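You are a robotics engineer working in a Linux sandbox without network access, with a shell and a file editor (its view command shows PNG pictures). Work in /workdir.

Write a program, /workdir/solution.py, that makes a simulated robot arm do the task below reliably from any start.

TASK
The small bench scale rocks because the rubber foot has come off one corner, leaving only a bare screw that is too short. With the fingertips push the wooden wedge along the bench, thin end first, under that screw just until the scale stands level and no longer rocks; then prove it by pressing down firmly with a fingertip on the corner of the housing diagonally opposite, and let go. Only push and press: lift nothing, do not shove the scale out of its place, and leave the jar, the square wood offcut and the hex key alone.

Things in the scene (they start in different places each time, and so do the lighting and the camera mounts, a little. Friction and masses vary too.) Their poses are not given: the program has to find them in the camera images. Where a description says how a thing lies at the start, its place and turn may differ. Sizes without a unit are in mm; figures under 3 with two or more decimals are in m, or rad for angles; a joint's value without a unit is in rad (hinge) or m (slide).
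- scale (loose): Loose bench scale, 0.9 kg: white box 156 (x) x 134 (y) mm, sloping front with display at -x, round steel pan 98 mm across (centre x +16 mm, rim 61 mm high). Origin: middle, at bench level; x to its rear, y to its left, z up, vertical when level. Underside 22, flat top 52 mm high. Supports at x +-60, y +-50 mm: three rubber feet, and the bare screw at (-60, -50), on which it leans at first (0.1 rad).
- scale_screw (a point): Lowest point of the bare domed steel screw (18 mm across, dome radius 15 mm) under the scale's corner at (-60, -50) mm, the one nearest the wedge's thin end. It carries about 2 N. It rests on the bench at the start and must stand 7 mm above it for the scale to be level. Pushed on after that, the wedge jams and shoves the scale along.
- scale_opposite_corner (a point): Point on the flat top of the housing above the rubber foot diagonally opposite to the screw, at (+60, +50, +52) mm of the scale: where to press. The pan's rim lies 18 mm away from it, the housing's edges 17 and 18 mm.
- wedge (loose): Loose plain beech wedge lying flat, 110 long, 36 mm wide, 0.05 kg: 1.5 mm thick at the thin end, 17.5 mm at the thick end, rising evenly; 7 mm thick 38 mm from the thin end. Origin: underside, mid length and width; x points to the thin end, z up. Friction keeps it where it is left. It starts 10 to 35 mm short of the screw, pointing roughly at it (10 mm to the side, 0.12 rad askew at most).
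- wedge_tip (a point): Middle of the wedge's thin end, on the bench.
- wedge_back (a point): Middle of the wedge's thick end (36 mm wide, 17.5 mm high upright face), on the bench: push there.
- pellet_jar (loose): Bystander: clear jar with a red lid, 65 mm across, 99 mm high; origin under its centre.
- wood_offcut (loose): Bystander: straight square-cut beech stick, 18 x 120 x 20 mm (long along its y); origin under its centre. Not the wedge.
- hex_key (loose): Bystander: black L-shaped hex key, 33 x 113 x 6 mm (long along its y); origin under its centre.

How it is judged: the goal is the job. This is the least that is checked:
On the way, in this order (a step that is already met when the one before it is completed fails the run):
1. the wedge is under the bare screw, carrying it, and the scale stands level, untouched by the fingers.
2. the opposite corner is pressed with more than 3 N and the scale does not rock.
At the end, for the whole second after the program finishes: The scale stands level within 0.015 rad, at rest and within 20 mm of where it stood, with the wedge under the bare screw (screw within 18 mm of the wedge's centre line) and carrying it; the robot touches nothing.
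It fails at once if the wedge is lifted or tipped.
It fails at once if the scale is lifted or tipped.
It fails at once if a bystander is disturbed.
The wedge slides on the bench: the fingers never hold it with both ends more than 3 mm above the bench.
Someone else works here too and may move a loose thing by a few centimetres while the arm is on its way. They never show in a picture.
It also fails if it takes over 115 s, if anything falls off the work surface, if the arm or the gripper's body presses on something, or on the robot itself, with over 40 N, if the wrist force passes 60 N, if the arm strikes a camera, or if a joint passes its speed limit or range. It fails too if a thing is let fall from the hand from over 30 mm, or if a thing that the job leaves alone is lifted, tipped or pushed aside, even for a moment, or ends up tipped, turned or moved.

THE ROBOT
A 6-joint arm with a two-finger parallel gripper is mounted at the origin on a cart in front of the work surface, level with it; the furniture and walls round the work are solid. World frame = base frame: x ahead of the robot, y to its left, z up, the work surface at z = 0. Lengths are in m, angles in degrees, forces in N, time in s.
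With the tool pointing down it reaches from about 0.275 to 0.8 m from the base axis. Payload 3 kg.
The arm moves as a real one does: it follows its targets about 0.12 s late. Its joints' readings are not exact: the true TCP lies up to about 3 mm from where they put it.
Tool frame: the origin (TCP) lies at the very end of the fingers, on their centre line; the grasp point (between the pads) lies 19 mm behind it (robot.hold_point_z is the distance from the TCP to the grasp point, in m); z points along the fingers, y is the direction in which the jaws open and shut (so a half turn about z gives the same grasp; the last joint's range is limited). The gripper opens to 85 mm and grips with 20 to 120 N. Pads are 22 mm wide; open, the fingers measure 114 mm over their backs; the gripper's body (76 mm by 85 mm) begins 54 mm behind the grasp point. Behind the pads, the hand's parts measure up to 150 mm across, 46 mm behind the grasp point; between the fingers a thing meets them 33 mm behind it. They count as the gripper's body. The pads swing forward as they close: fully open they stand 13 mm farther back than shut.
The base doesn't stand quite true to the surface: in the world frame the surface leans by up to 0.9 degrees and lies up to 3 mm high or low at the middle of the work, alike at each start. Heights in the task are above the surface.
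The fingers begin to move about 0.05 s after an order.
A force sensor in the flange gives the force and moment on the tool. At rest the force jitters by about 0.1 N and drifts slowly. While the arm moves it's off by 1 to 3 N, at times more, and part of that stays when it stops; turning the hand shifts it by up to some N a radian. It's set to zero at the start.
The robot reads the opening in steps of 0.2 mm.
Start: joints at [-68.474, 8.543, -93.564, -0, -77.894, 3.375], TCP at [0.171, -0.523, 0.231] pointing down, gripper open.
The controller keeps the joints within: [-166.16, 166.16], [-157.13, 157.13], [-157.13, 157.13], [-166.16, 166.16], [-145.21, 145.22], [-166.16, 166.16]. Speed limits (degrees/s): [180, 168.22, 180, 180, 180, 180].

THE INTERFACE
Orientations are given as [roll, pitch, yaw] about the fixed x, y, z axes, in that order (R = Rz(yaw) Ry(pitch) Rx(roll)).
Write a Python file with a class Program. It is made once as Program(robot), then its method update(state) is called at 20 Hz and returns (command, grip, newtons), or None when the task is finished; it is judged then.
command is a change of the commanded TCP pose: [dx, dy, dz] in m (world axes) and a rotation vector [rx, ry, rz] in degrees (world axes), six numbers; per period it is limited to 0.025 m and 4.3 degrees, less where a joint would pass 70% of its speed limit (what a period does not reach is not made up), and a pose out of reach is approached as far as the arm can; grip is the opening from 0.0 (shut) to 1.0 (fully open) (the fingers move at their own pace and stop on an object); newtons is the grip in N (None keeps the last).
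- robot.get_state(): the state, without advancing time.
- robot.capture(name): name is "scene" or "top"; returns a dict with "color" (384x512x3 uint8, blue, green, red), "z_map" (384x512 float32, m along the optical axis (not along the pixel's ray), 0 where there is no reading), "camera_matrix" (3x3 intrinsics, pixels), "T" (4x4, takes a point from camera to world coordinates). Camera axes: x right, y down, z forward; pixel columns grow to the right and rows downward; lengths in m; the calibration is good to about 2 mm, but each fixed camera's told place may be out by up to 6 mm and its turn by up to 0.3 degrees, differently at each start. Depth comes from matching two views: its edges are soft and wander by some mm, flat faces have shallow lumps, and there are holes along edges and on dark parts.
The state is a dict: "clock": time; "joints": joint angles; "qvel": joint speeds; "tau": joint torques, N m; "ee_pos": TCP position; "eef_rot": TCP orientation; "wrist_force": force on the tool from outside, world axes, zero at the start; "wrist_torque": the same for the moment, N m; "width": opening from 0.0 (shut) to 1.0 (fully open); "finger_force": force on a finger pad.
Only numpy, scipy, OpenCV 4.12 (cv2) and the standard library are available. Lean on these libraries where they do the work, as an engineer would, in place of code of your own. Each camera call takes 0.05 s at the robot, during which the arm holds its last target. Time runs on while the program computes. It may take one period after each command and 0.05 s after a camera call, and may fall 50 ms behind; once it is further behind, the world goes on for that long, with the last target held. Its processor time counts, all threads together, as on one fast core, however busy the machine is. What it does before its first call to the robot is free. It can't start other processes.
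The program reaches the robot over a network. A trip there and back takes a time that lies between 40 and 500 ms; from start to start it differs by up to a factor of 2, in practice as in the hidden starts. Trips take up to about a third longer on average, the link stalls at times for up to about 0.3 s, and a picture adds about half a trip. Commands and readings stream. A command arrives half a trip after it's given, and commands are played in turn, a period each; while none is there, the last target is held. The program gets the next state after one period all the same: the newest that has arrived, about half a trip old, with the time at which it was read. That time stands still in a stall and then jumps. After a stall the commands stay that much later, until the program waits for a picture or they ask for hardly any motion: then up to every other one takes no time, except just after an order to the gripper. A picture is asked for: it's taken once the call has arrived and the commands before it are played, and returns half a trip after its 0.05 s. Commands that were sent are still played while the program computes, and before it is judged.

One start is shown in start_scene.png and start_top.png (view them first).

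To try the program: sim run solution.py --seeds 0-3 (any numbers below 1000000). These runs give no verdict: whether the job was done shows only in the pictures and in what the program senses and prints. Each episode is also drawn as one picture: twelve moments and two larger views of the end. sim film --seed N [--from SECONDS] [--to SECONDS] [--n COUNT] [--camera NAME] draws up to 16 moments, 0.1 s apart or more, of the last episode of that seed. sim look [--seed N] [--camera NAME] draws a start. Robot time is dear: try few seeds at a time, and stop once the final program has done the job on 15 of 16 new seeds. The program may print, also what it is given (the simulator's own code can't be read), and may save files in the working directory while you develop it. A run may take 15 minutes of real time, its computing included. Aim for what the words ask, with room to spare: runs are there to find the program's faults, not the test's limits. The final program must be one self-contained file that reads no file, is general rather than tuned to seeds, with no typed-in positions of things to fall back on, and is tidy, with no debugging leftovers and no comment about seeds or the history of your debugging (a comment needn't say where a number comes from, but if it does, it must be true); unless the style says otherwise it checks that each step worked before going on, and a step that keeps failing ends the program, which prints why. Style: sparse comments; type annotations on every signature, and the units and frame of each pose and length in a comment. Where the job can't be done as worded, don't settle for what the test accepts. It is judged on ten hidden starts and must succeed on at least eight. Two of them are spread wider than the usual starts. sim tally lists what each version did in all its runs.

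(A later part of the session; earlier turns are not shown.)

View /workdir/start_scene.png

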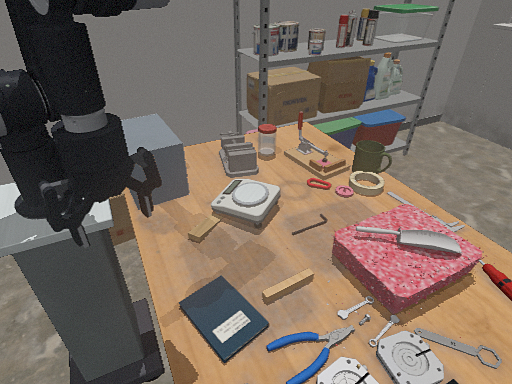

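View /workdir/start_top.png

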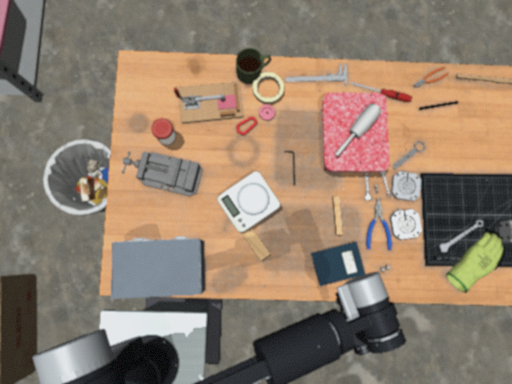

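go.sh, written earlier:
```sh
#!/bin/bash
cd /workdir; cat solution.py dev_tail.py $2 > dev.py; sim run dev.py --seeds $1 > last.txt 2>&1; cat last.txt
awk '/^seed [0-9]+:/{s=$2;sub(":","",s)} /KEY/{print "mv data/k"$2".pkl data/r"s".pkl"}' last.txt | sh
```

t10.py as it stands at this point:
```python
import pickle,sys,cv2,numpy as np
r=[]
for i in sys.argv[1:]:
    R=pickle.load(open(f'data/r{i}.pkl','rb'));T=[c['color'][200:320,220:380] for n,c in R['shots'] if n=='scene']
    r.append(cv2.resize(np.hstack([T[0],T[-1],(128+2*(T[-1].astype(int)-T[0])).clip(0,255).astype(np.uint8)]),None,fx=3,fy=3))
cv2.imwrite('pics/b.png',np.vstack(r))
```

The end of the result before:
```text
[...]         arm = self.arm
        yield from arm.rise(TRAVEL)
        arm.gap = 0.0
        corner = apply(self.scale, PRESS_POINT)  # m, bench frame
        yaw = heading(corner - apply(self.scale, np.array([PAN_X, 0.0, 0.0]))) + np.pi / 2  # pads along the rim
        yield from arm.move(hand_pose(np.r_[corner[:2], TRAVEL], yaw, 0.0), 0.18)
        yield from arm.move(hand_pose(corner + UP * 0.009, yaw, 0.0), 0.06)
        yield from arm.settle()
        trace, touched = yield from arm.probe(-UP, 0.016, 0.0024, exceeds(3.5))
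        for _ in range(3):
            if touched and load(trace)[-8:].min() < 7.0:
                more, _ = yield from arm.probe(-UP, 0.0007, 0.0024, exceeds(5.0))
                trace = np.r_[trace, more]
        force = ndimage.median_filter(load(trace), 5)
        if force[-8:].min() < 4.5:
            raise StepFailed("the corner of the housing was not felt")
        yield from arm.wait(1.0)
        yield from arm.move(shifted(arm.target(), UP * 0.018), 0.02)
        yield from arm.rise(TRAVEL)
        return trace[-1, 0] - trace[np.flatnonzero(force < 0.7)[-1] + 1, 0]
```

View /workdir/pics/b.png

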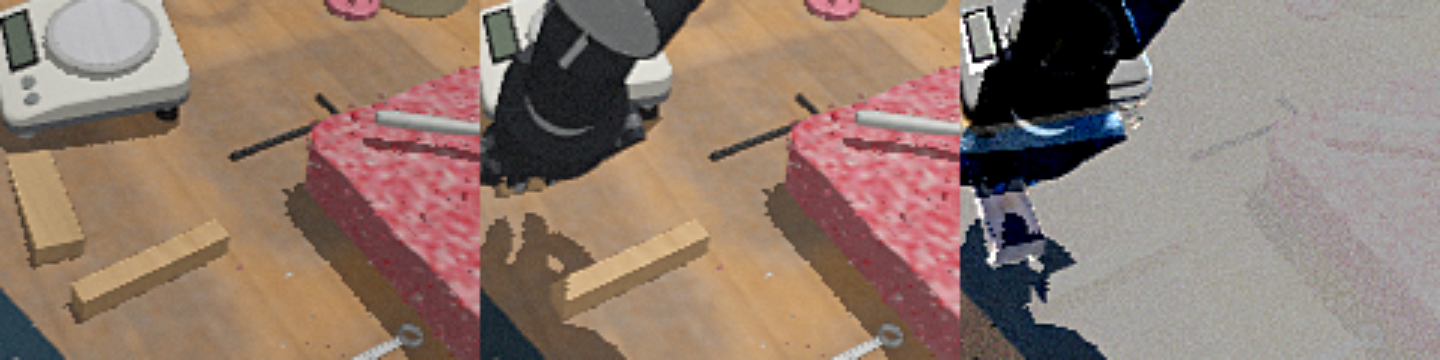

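```bash
cd /workdir; md5sum solution.py; sim run solution.py --seeds 4000-4007 | tee f1.txt
```

```text
e4f198dd85d85fa675e7c6331299e5f6  solution.py
seed 4000: ran (74.48 s, 5.03 s of it while the program computed)
  peaks (forces smoothed over 0.04 s; joint_speed as a share of its limit): {'wrist_N': 30.49, 'joint_speed': 0.27}
  printed:
    done: the screw is 42 mm up the wedge and 1 mm off its middle; the pressed corner gave 0.3 mm, and the scale is 0.7 mm from where it stood
seed 4001: ran (69.76 s, 5.16 s of it while the program computed)
  peaks (forces smoothed over 0.04 s; joint_speed as a share of its limit): {'wrist_N': 19.77, 'joint_speed': 0.26}
  printed:
    done: the screw is 41 mm up the wedge and 1 mm off its middle; the pressed corner gave 0.1 mm, and the scale is 0.2 mm from where it stood
seed 4002: ran (84.79 s, 5.95 s of it while the program computed)
  peaks (forces smoothed over 0.04 s; joint_speed as a share of its limit): {'wrist_N': 16.37, 'joint_speed': 0.3}
  printed:
    done: the screw is 42 mm up the wedge and 1 mm off its middle; the pressed corner gave 0.1 mm, and the scale is 0.7 mm from where it stood
seed 4003: ran (72.29 s, 5.25 s of it while the program computed)
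  peaks (forces smoothed over 0.04 s; joint_speed as a share of its limit): {'wrist_N': 16.97, 'joint_speed': 0.28}
  printed:
    done: the screw is 40 mm up the wedge and 2 mm off its middle; the pressed corner gave 0.1 mm, and the scale is 0.4 mm from where it stood
seed 4004: ran (85.44 s, 5.98 s of it while the program computed)
  peaks (forces smoothed over 0.04 s; joint_speed as a share of its limit): {'wrist_N': 20.77, 'joint_speed': 0.26}
  printed:
    done: the screw is 41 mm up the wedge and 0 mm off its middle; the pressed corner gave 0.2 mm, and the scale is 0.7 mm from where it stood
seed 4005: ran (73.18 s, 5.04 s of it while the program computed)
  peaks (forces smoothed over 0.04 s; joint_speed as a share of its limit): {'wrist_N': 18.29, 'joint_speed': 0.29}
  printed:
    done: the screw is 39 mm up the wedge and 0 mm off its middle; the pressed corner gave 0.1 mm, and the scale is 0.4 mm from where it stood
seed 4006: ran (83.71 s, 6.07 s of it while the program computed)
  peaks (forces smoothed over 0.04 s; joint_speed as a share of its limit): {'wrist_N': 15.82, 'joint_speed': 0.27}
  printed:
    done: the screw is 41 mm up the wedge and 0 mm off its middle; the pressed corner gave 0.1 mm, and the scale is 0.5 mm from where it stood
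seed 4007: ran (70.87 s, 5.09 s of it while the program computed)
  peaks (forces smoothed over 0.04 s; joint_speed as a share of its limit): {'wrist_N': 17.9, 'joint_speed': 0.27}
  printed:
    done: the screw is 39 mm up the wedge and 1 mm off its middle; the pressed corner gave 0.1 mm, and the scale is 0.7 mm from where it stood
seed 4000 drawn, picture: /workdir/pics/film_61_4000.png
seed 4001 drawn, picture: /workdir/pics/film_61_4001.png
seed 4002 drawn, picture: /workdir/pics/film_61_4002.png
seed 4003 drawn, picture: /workdir/pics/film_61_4003.png
seed 4004 drawn, picture: /workdir/pics/film_61_4004.png
seed 4005 drawn, picture: /workdir/pics/film_61_4005.png
seed 4006 drawn, picture: /workdir/pics/film_61_4006.png
seed 4007 drawn, picture: /workdir/pics/film_61_4007.png
8 run
```

```bash
cd /workdir; sim run solution.py --seeds 4008-4015 | tee f2.txt; for s in $(seq 4000 4015); do sim film --seed $s --n 2 --camera scene; done > parts.txt; python3 - <<'E'
import cv2,numpy as np
F=[l.split()[-1] for l in open('parts.txt')];r=[]
for f in F:
    im=cv2.imread(f);w=im.shape[1]//2;k=w/512;sl=np.s_[int(105*k):int(325*k),int(160*k):int(380*k)]
    a,b=im[:,:w][sl],im[:,w:][sl];t=cv2.resize(np.hstack([b,(128+b.astype(int)-a).clip(0,255).astype(np.uint8)]),(480,240),interpolation=cv2.INTER_AREA)
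    cv2.putText(t,f[-8:-4],(245,232),0,.5,(0,0,0));r.append(t)
print(im.shape);cv2.imwrite('pics/b.png',np.vstack([np.hstack(r[i:i+4]) for i in range(0,16,4)]))
E
```

View /workdir/pics/b.png

```text
seed 4008: ran (72.16 s, 5.17 s of it while the program computed)
  peaks (forces smoothed over 0.04 s; joint_speed as a share of its limit): {'wrist_N': 20.83, 'joint_speed': 0.26}
  printed:
    done: the screw is 38 mm up the wedge and 0 mm off its middle; the pressed corner gave 0.2 mm, and the scale is 0.8 mm from where it stood
seed 4009: ran (66.86 s, 5.13 s of it while the program computed)
  peaks (forces smoothed over 0.04 s; joint_speed as a share of its limit): {'wrist_N': 16.56, 'joint_speed': 0.29}
  printed:
    done: the screw is 41 mm up the wedge and 0 mm off its middle; the pressed corner gave 0.1 mm, and the scale is 0.4 mm from where it stood
seed 4010: ran (79.32 s, 6.09 s of it while the program computed)
  peaks (forces smoothed over 0.04 s; joint_speed as a share of its limit): {'wrist_N': 18.04, 'joint_speed': 0.25}
  printed:
    done: the screw is 41 mm up the wedge and 3 mm off its middle; the pressed corner gave 0.2 mm, and the scale is 0.7 mm from where it stood
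seed 4011: ran (72.24 s, 5.21 s of it while the program computed)
  peaks (forces smoothed over 0.04 s; joint_speed as a share of its limit): {'wrist_N': 13.82, 'joint_speed': 0.28}
  printed:
    done: the screw is 40 mm up the wedge and 0 mm off its middle; the pressed corner gave 0.1 mm, and the scale is 0.5 mm from where it stood
seed 4012: ran (72.73 s, 5.14 s of it while the program computed)
  peaks (forces smoothed over 0.04 s; joint_speed as a share of its limit): {'wrist_N': 16.56, 'joint_speed': 0.27}
  printed:
    done: the screw is 40 mm up the wedge and 1 mm off its middle; the pressed corner gave 0.2 mm, and the scale is 0.9 mm from where it stood
seed 4013: stopped at 28.67 s: the arm or the gripper's body pressed on something with over 40 N (gripper body on tub_b_c3) (28.67 s, 2.68 s of it while the program computed)
  peaks (forces smoothed over 0.04 s; joint_speed as a share of its limit): {'wrist_N': 40.91, 'joint_speed': 0.27}
seed 4014: ran (68.55 s, 5.08 s of it while the program computed)
  peaks (forces smoothed over 0.04 s; joint_speed as a share of its limit): {'wrist_N': 11.46, 'joint_speed': 0.24}
  printed:
    done: the screw is 41 mm up the wedge and 1 mm off its middle; the pressed corner gave 0.4 mm, and the scale is 0.6 mm from where it stood
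seed 4015: ran (72.33 s, 5.2 s of it while the program computed)
  peaks (forces smoothed over 0.04 s; joint_speed as a share of its limit): {'wrist_N': 12.96, 'joint_speed': 0.25}
  printed:
    done: the screw is 41 mm up the wedge and 1 mm off its middle; the pressed corner gave 0.1 mm, and the scale is 0.4 mm from where it stood
seed 4008 drawn, picture: /workdir/pics/film_69_4008.png
seed 4009 drawn, picture: /workdir/pics/film_69_4009.png
seed 4010 drawn, picture: /workdir/pics/film_69_4010.png
seed 4011 drawn, picture: /workdir/pics/film_69_4011.png
seed 4012 drawn, picture: /workdir/pics/film_69_4012.png
seed 4013 drawn, picture: /workdir/pics/film_69_4013.png
seed 4014 drawn, picture: /workdir/pics/film_69_4014.png
seed 4015 drawn, picture: /workdir/pics/film_69_4015.png
8 run
(450, 1200, 3)
```

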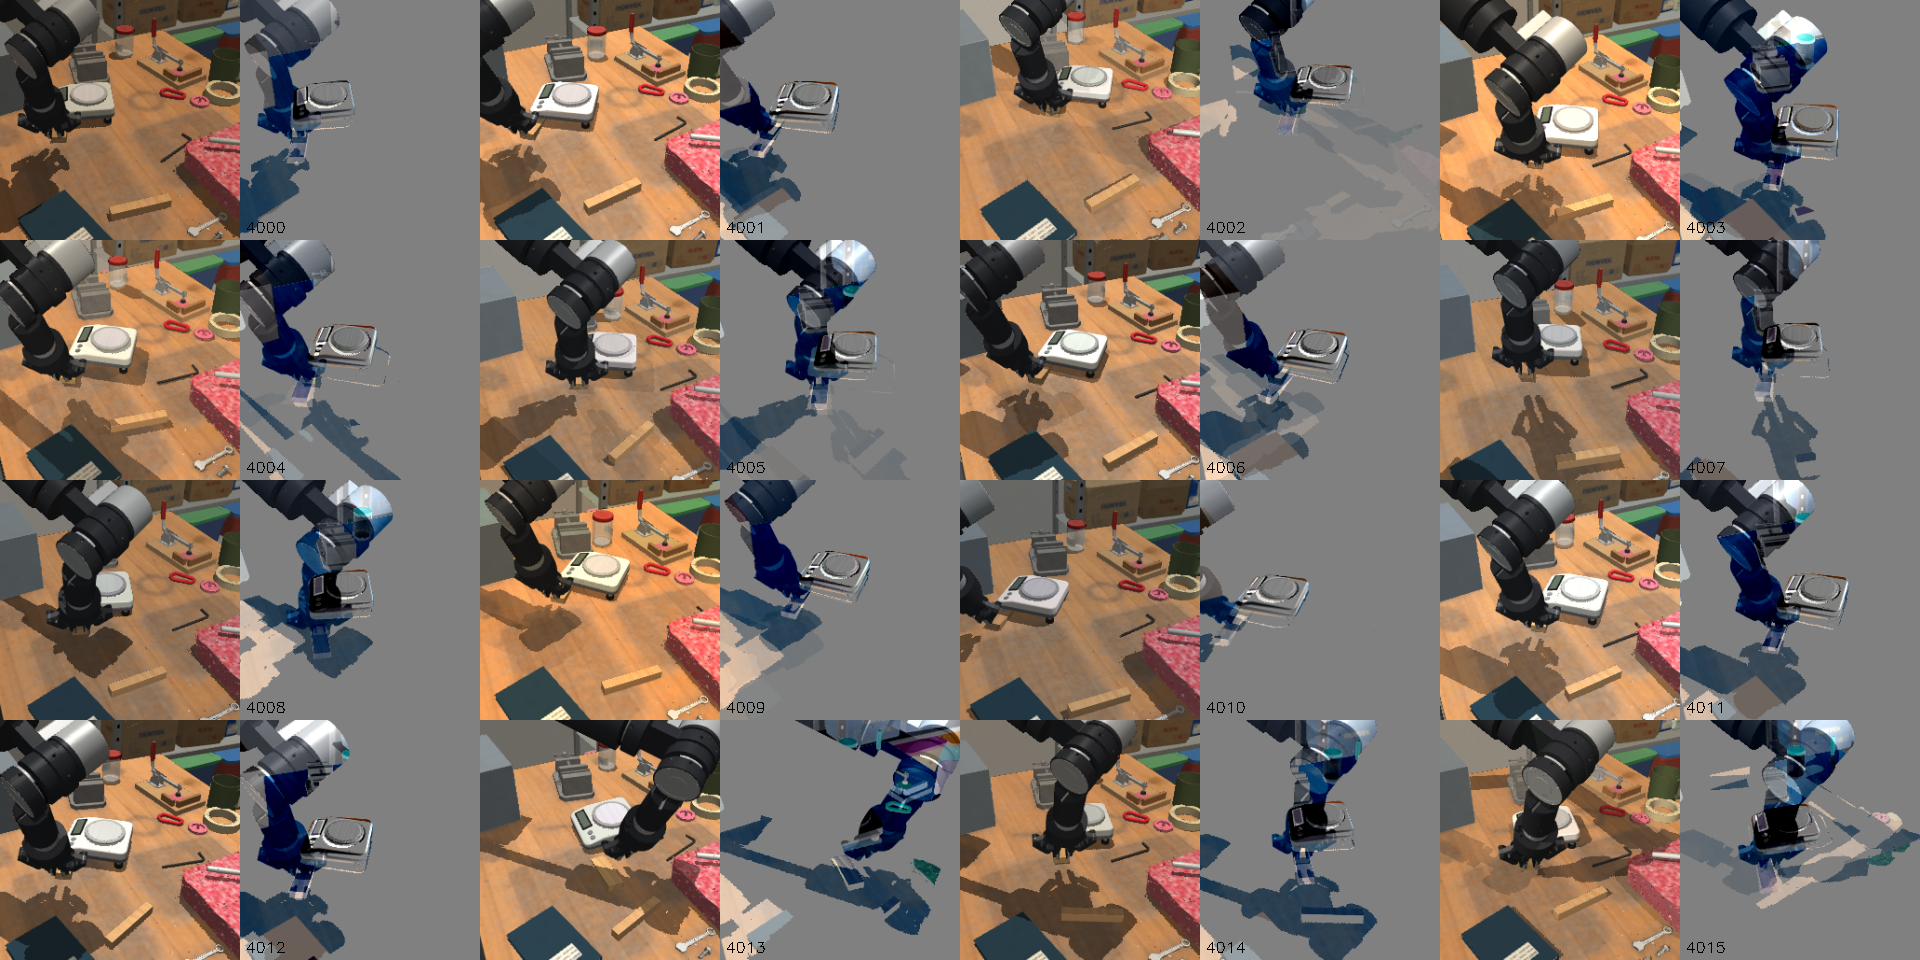

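```bash
cd /workdir; a=$(sim film --seed 4013 --from 24 --to 28.67 --n 4 --camera top | awk '{print $2}'); b=$(sim film --seed 4013 --from 24 --to 28.67 --n 4 --camera scene| awk '{print $2}'); python3 - $a $b <<'E'
import cv2,sys,numpy as np
r=[]
for f,(y,x) in zip(sys.argv[1:],((110,270),(130,260))):
    im=cv2.imread(f);r.append(np.hstack([im[j*450+y:j*450+y+220,i*600+x:i*600+x+220] for j in(0,1) for i in (0,1)]))
im=cv2.imread('pics/film_48_3005.png');z=np.zeros((220,440,3),np.uint8);r.append(np.hstack([im[785:1005,270:490],im[805:1025,860:1080],z]))
cv2.imwrite('pics/b.png',cv2.resize(np.vstack(r),None,fx=2.1,fy=2.1,interpolation=cv2.INTER_CUBIC))
E
```

View /workdir/pics/b.png

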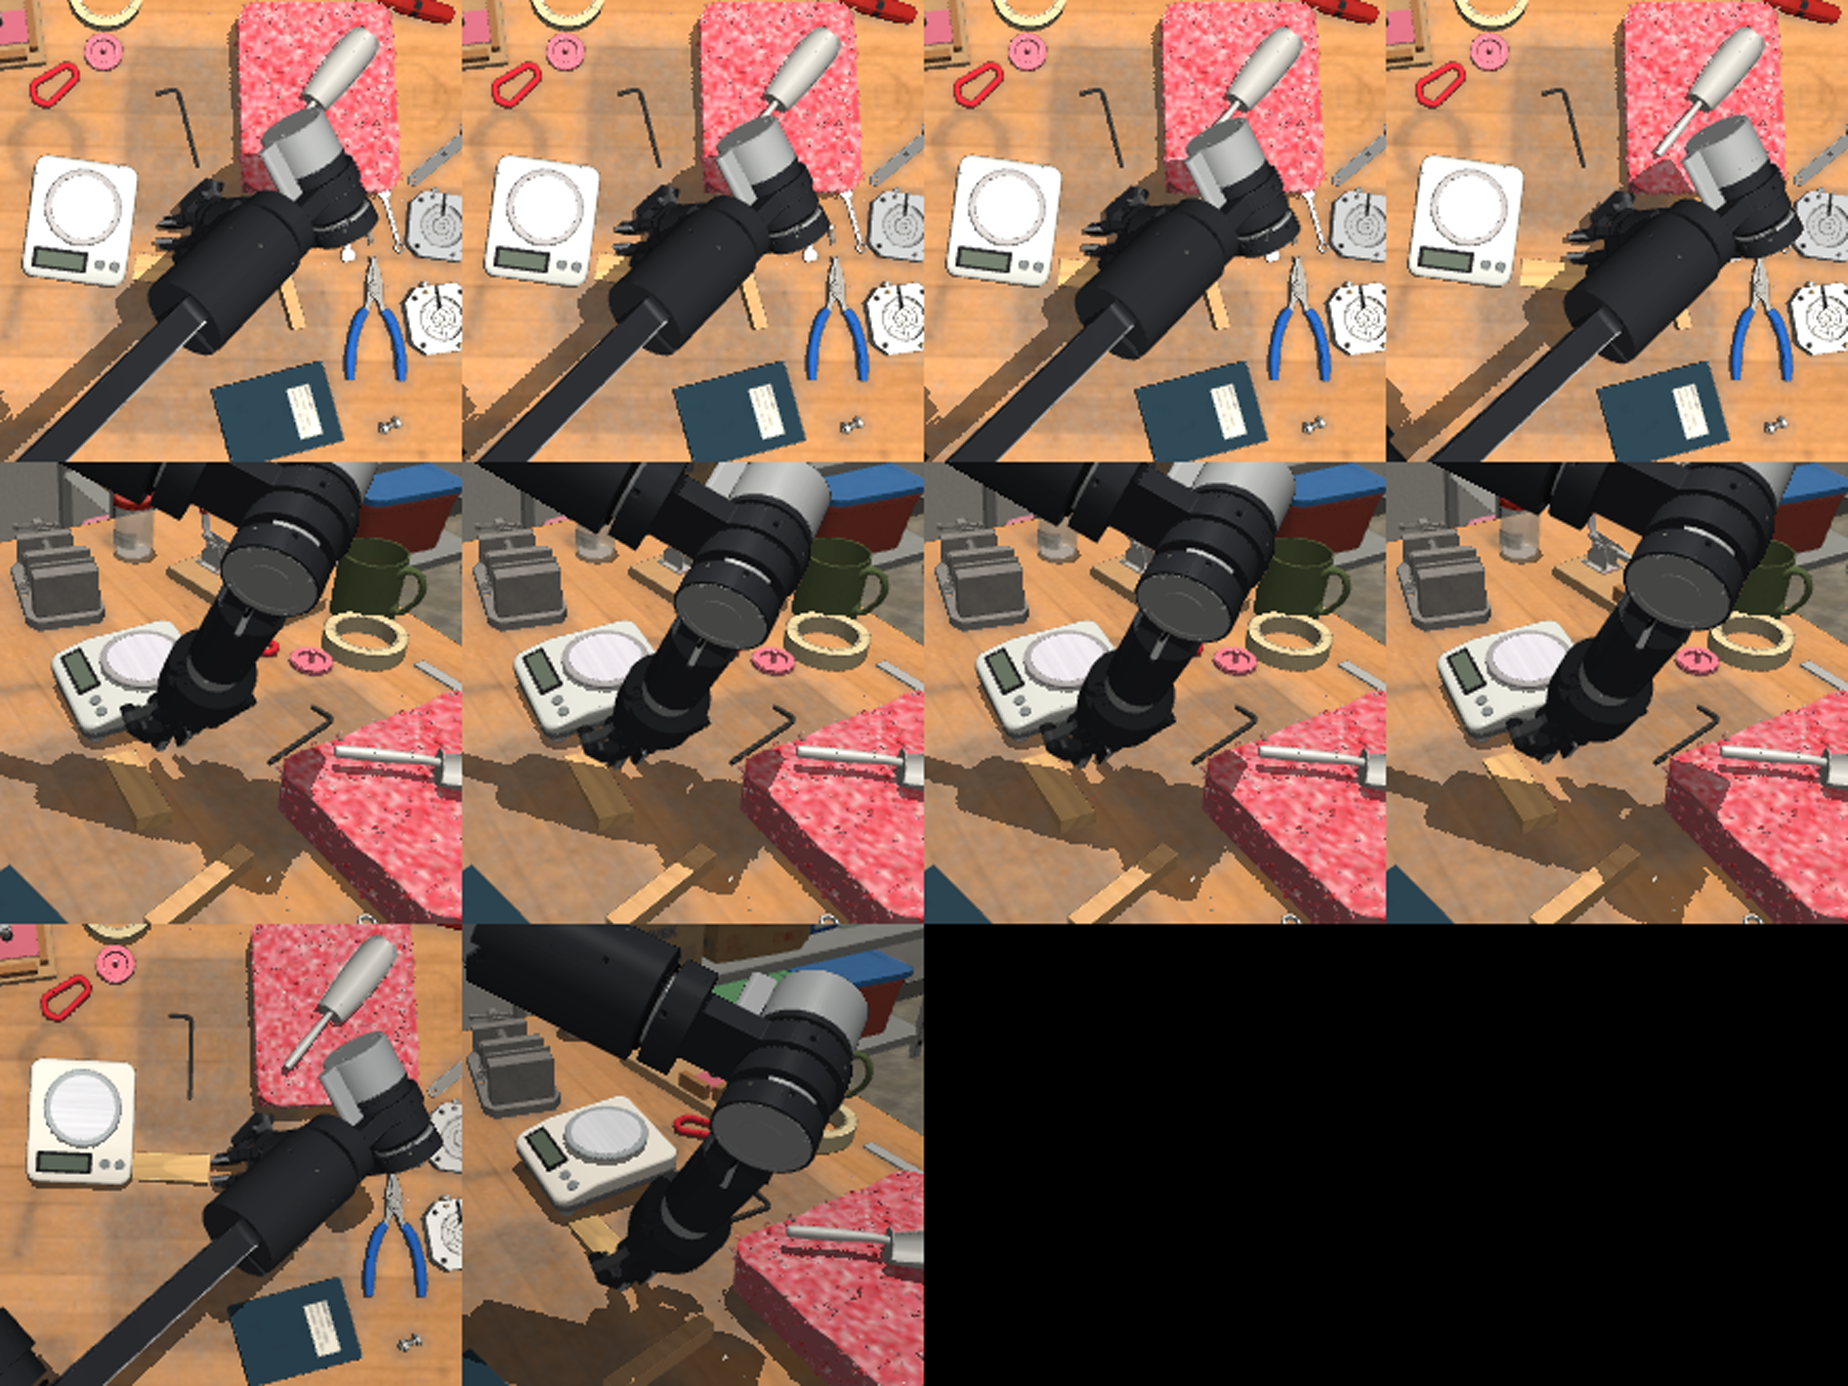

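```bash
cd /workdir; mkdir -p dev && mv build*.py t[0-9]*.py v[0-9].py h[A-Z].py old*.py ex*.py dev.py dev_tail.py grab.py plot.py vision.py go.sh *.txt data dev/; md5sum solution.py; grep -nE "seed|open\(|pickle" solution.py; sim tally; ls
```

```text
e4f198dd85d85fa675e7c6331299e5f6  solution.py
versions 1-7: 24 runs
version 8, dev.py: 1 runs, on seeds 4; peak wrist force 16 N, highest fall 0 mm, largest shift of a thing to be left alone 7 mm
version 9, solution.py: 8 runs, on seeds 2000-2007; peak wrist force 23 N, highest fall 0 mm, largest shift of a thing to be left alone 7 mm
version 10, dev.py: 2 runs, on seeds 2001-2002; peak wrist force 1 N, highest fall 0 mm, largest shift of a thing to be left alone 0 mm
version 11, dev.py: 3 runs, on seeds 129,2001-2002; peak wrist force 18 N, highest fall 0 mm, largest shift of a thing to be left alone 7 mm
version 12, solution.py: 8 runs, on seeds 3000-3007; peak wrist force 40 N, highest fall 0 mm, largest shift of a thing to be left alone 7 mm
version 13, dev.py: 1 runs, on seeds 3005; peak wrist force 14 N, highest fall 0 mm, largest shift of a thing to be left alone 0 mm
version 14, dev.py: 1 runs, on seeds 3005; peak wrist force 41 N, highest fall 0 mm, largest shift of a thing to be left alone 0 mm
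version 15, dev.py: 2 runs, on seeds 6,2001; peak wrist force 28 N, highest fall 0 mm, largest shift of a thing to be left alone 24 mm
version 16, dev.py: 1 runs, on seeds 3005; peak wrist force 17 N, highest fall 0 mm, largest shift of a thing to be left alone 7 mm
version 17, dev.py: 1 runs, on seeds 2001; peak wrist force 13 N, highest fall 0 mm, largest shift of a thing to be left alone 0 mm
version 18, dev.py: 1 runs, on seeds 2001; peak wrist force 16 N, highest fall 0 mm, largest shift of a thing to be left alone 7 mm
version 19, solution.py as it stands: 16 runs, on seeds 4000-4015; peak wrist force 41 N, highest fall 0 mm, largest shift of a thing to be left alone 7 mm
dev
pics
solution.py
start_scene.png
start_top.png
```

```bash
cd /workdir; for s in $(seq 4000 4015); do sim film --seed $s --n 2 --camera top; done > dev/parts.txt; python3 - <<'E'
import cv2,numpy as np
F=[l.split()[-1] for l in open('dev/parts.txt')];r=[]
for f in F:
    im=cv2.imread(f);sl=np.s_[100:300,150:400]
    a,b=im[:,:600][sl],im[:,600:][sl];t=cv2.resize(np.hstack([b,(128+2*(b.astype(int)-a)).clip(0,255).astype(np.uint8)]),(480,192),interpolation=cv2.INTER_AREA)
    cv2.putText(t,f[-8:-4],(245,186),0,.5,(0,0,0));r.append(t)
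cv2.imwrite('pics/b.png',np.vstack([np.hstack(r[i:i+4]) for i in range(0,16,4)]))
E
```

View /workdir/pics/b.png

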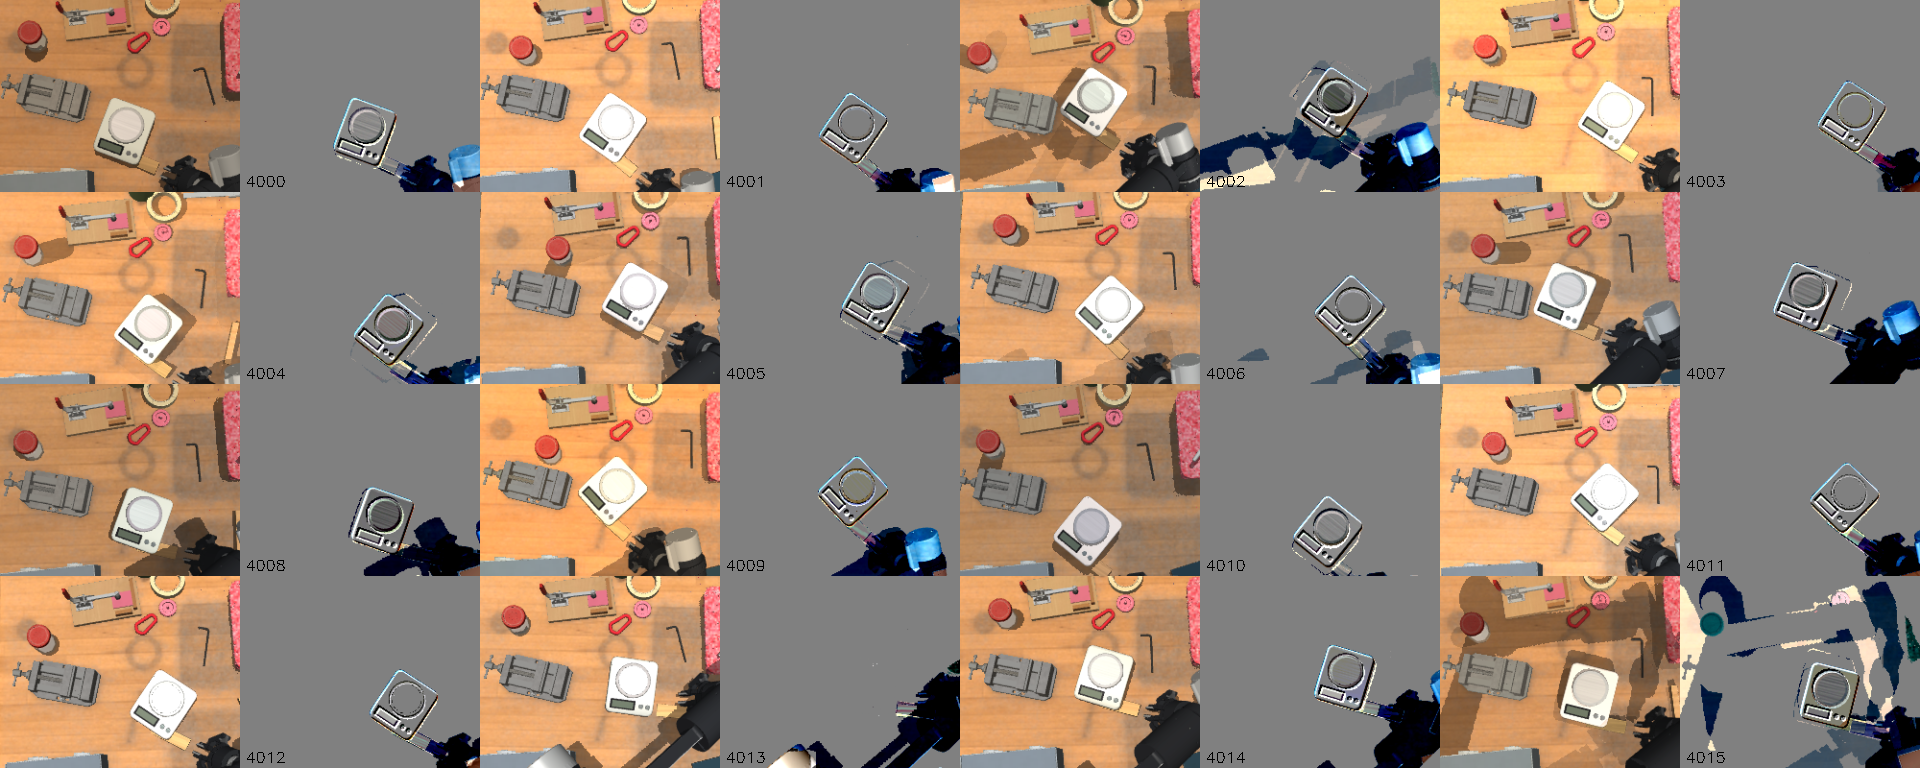

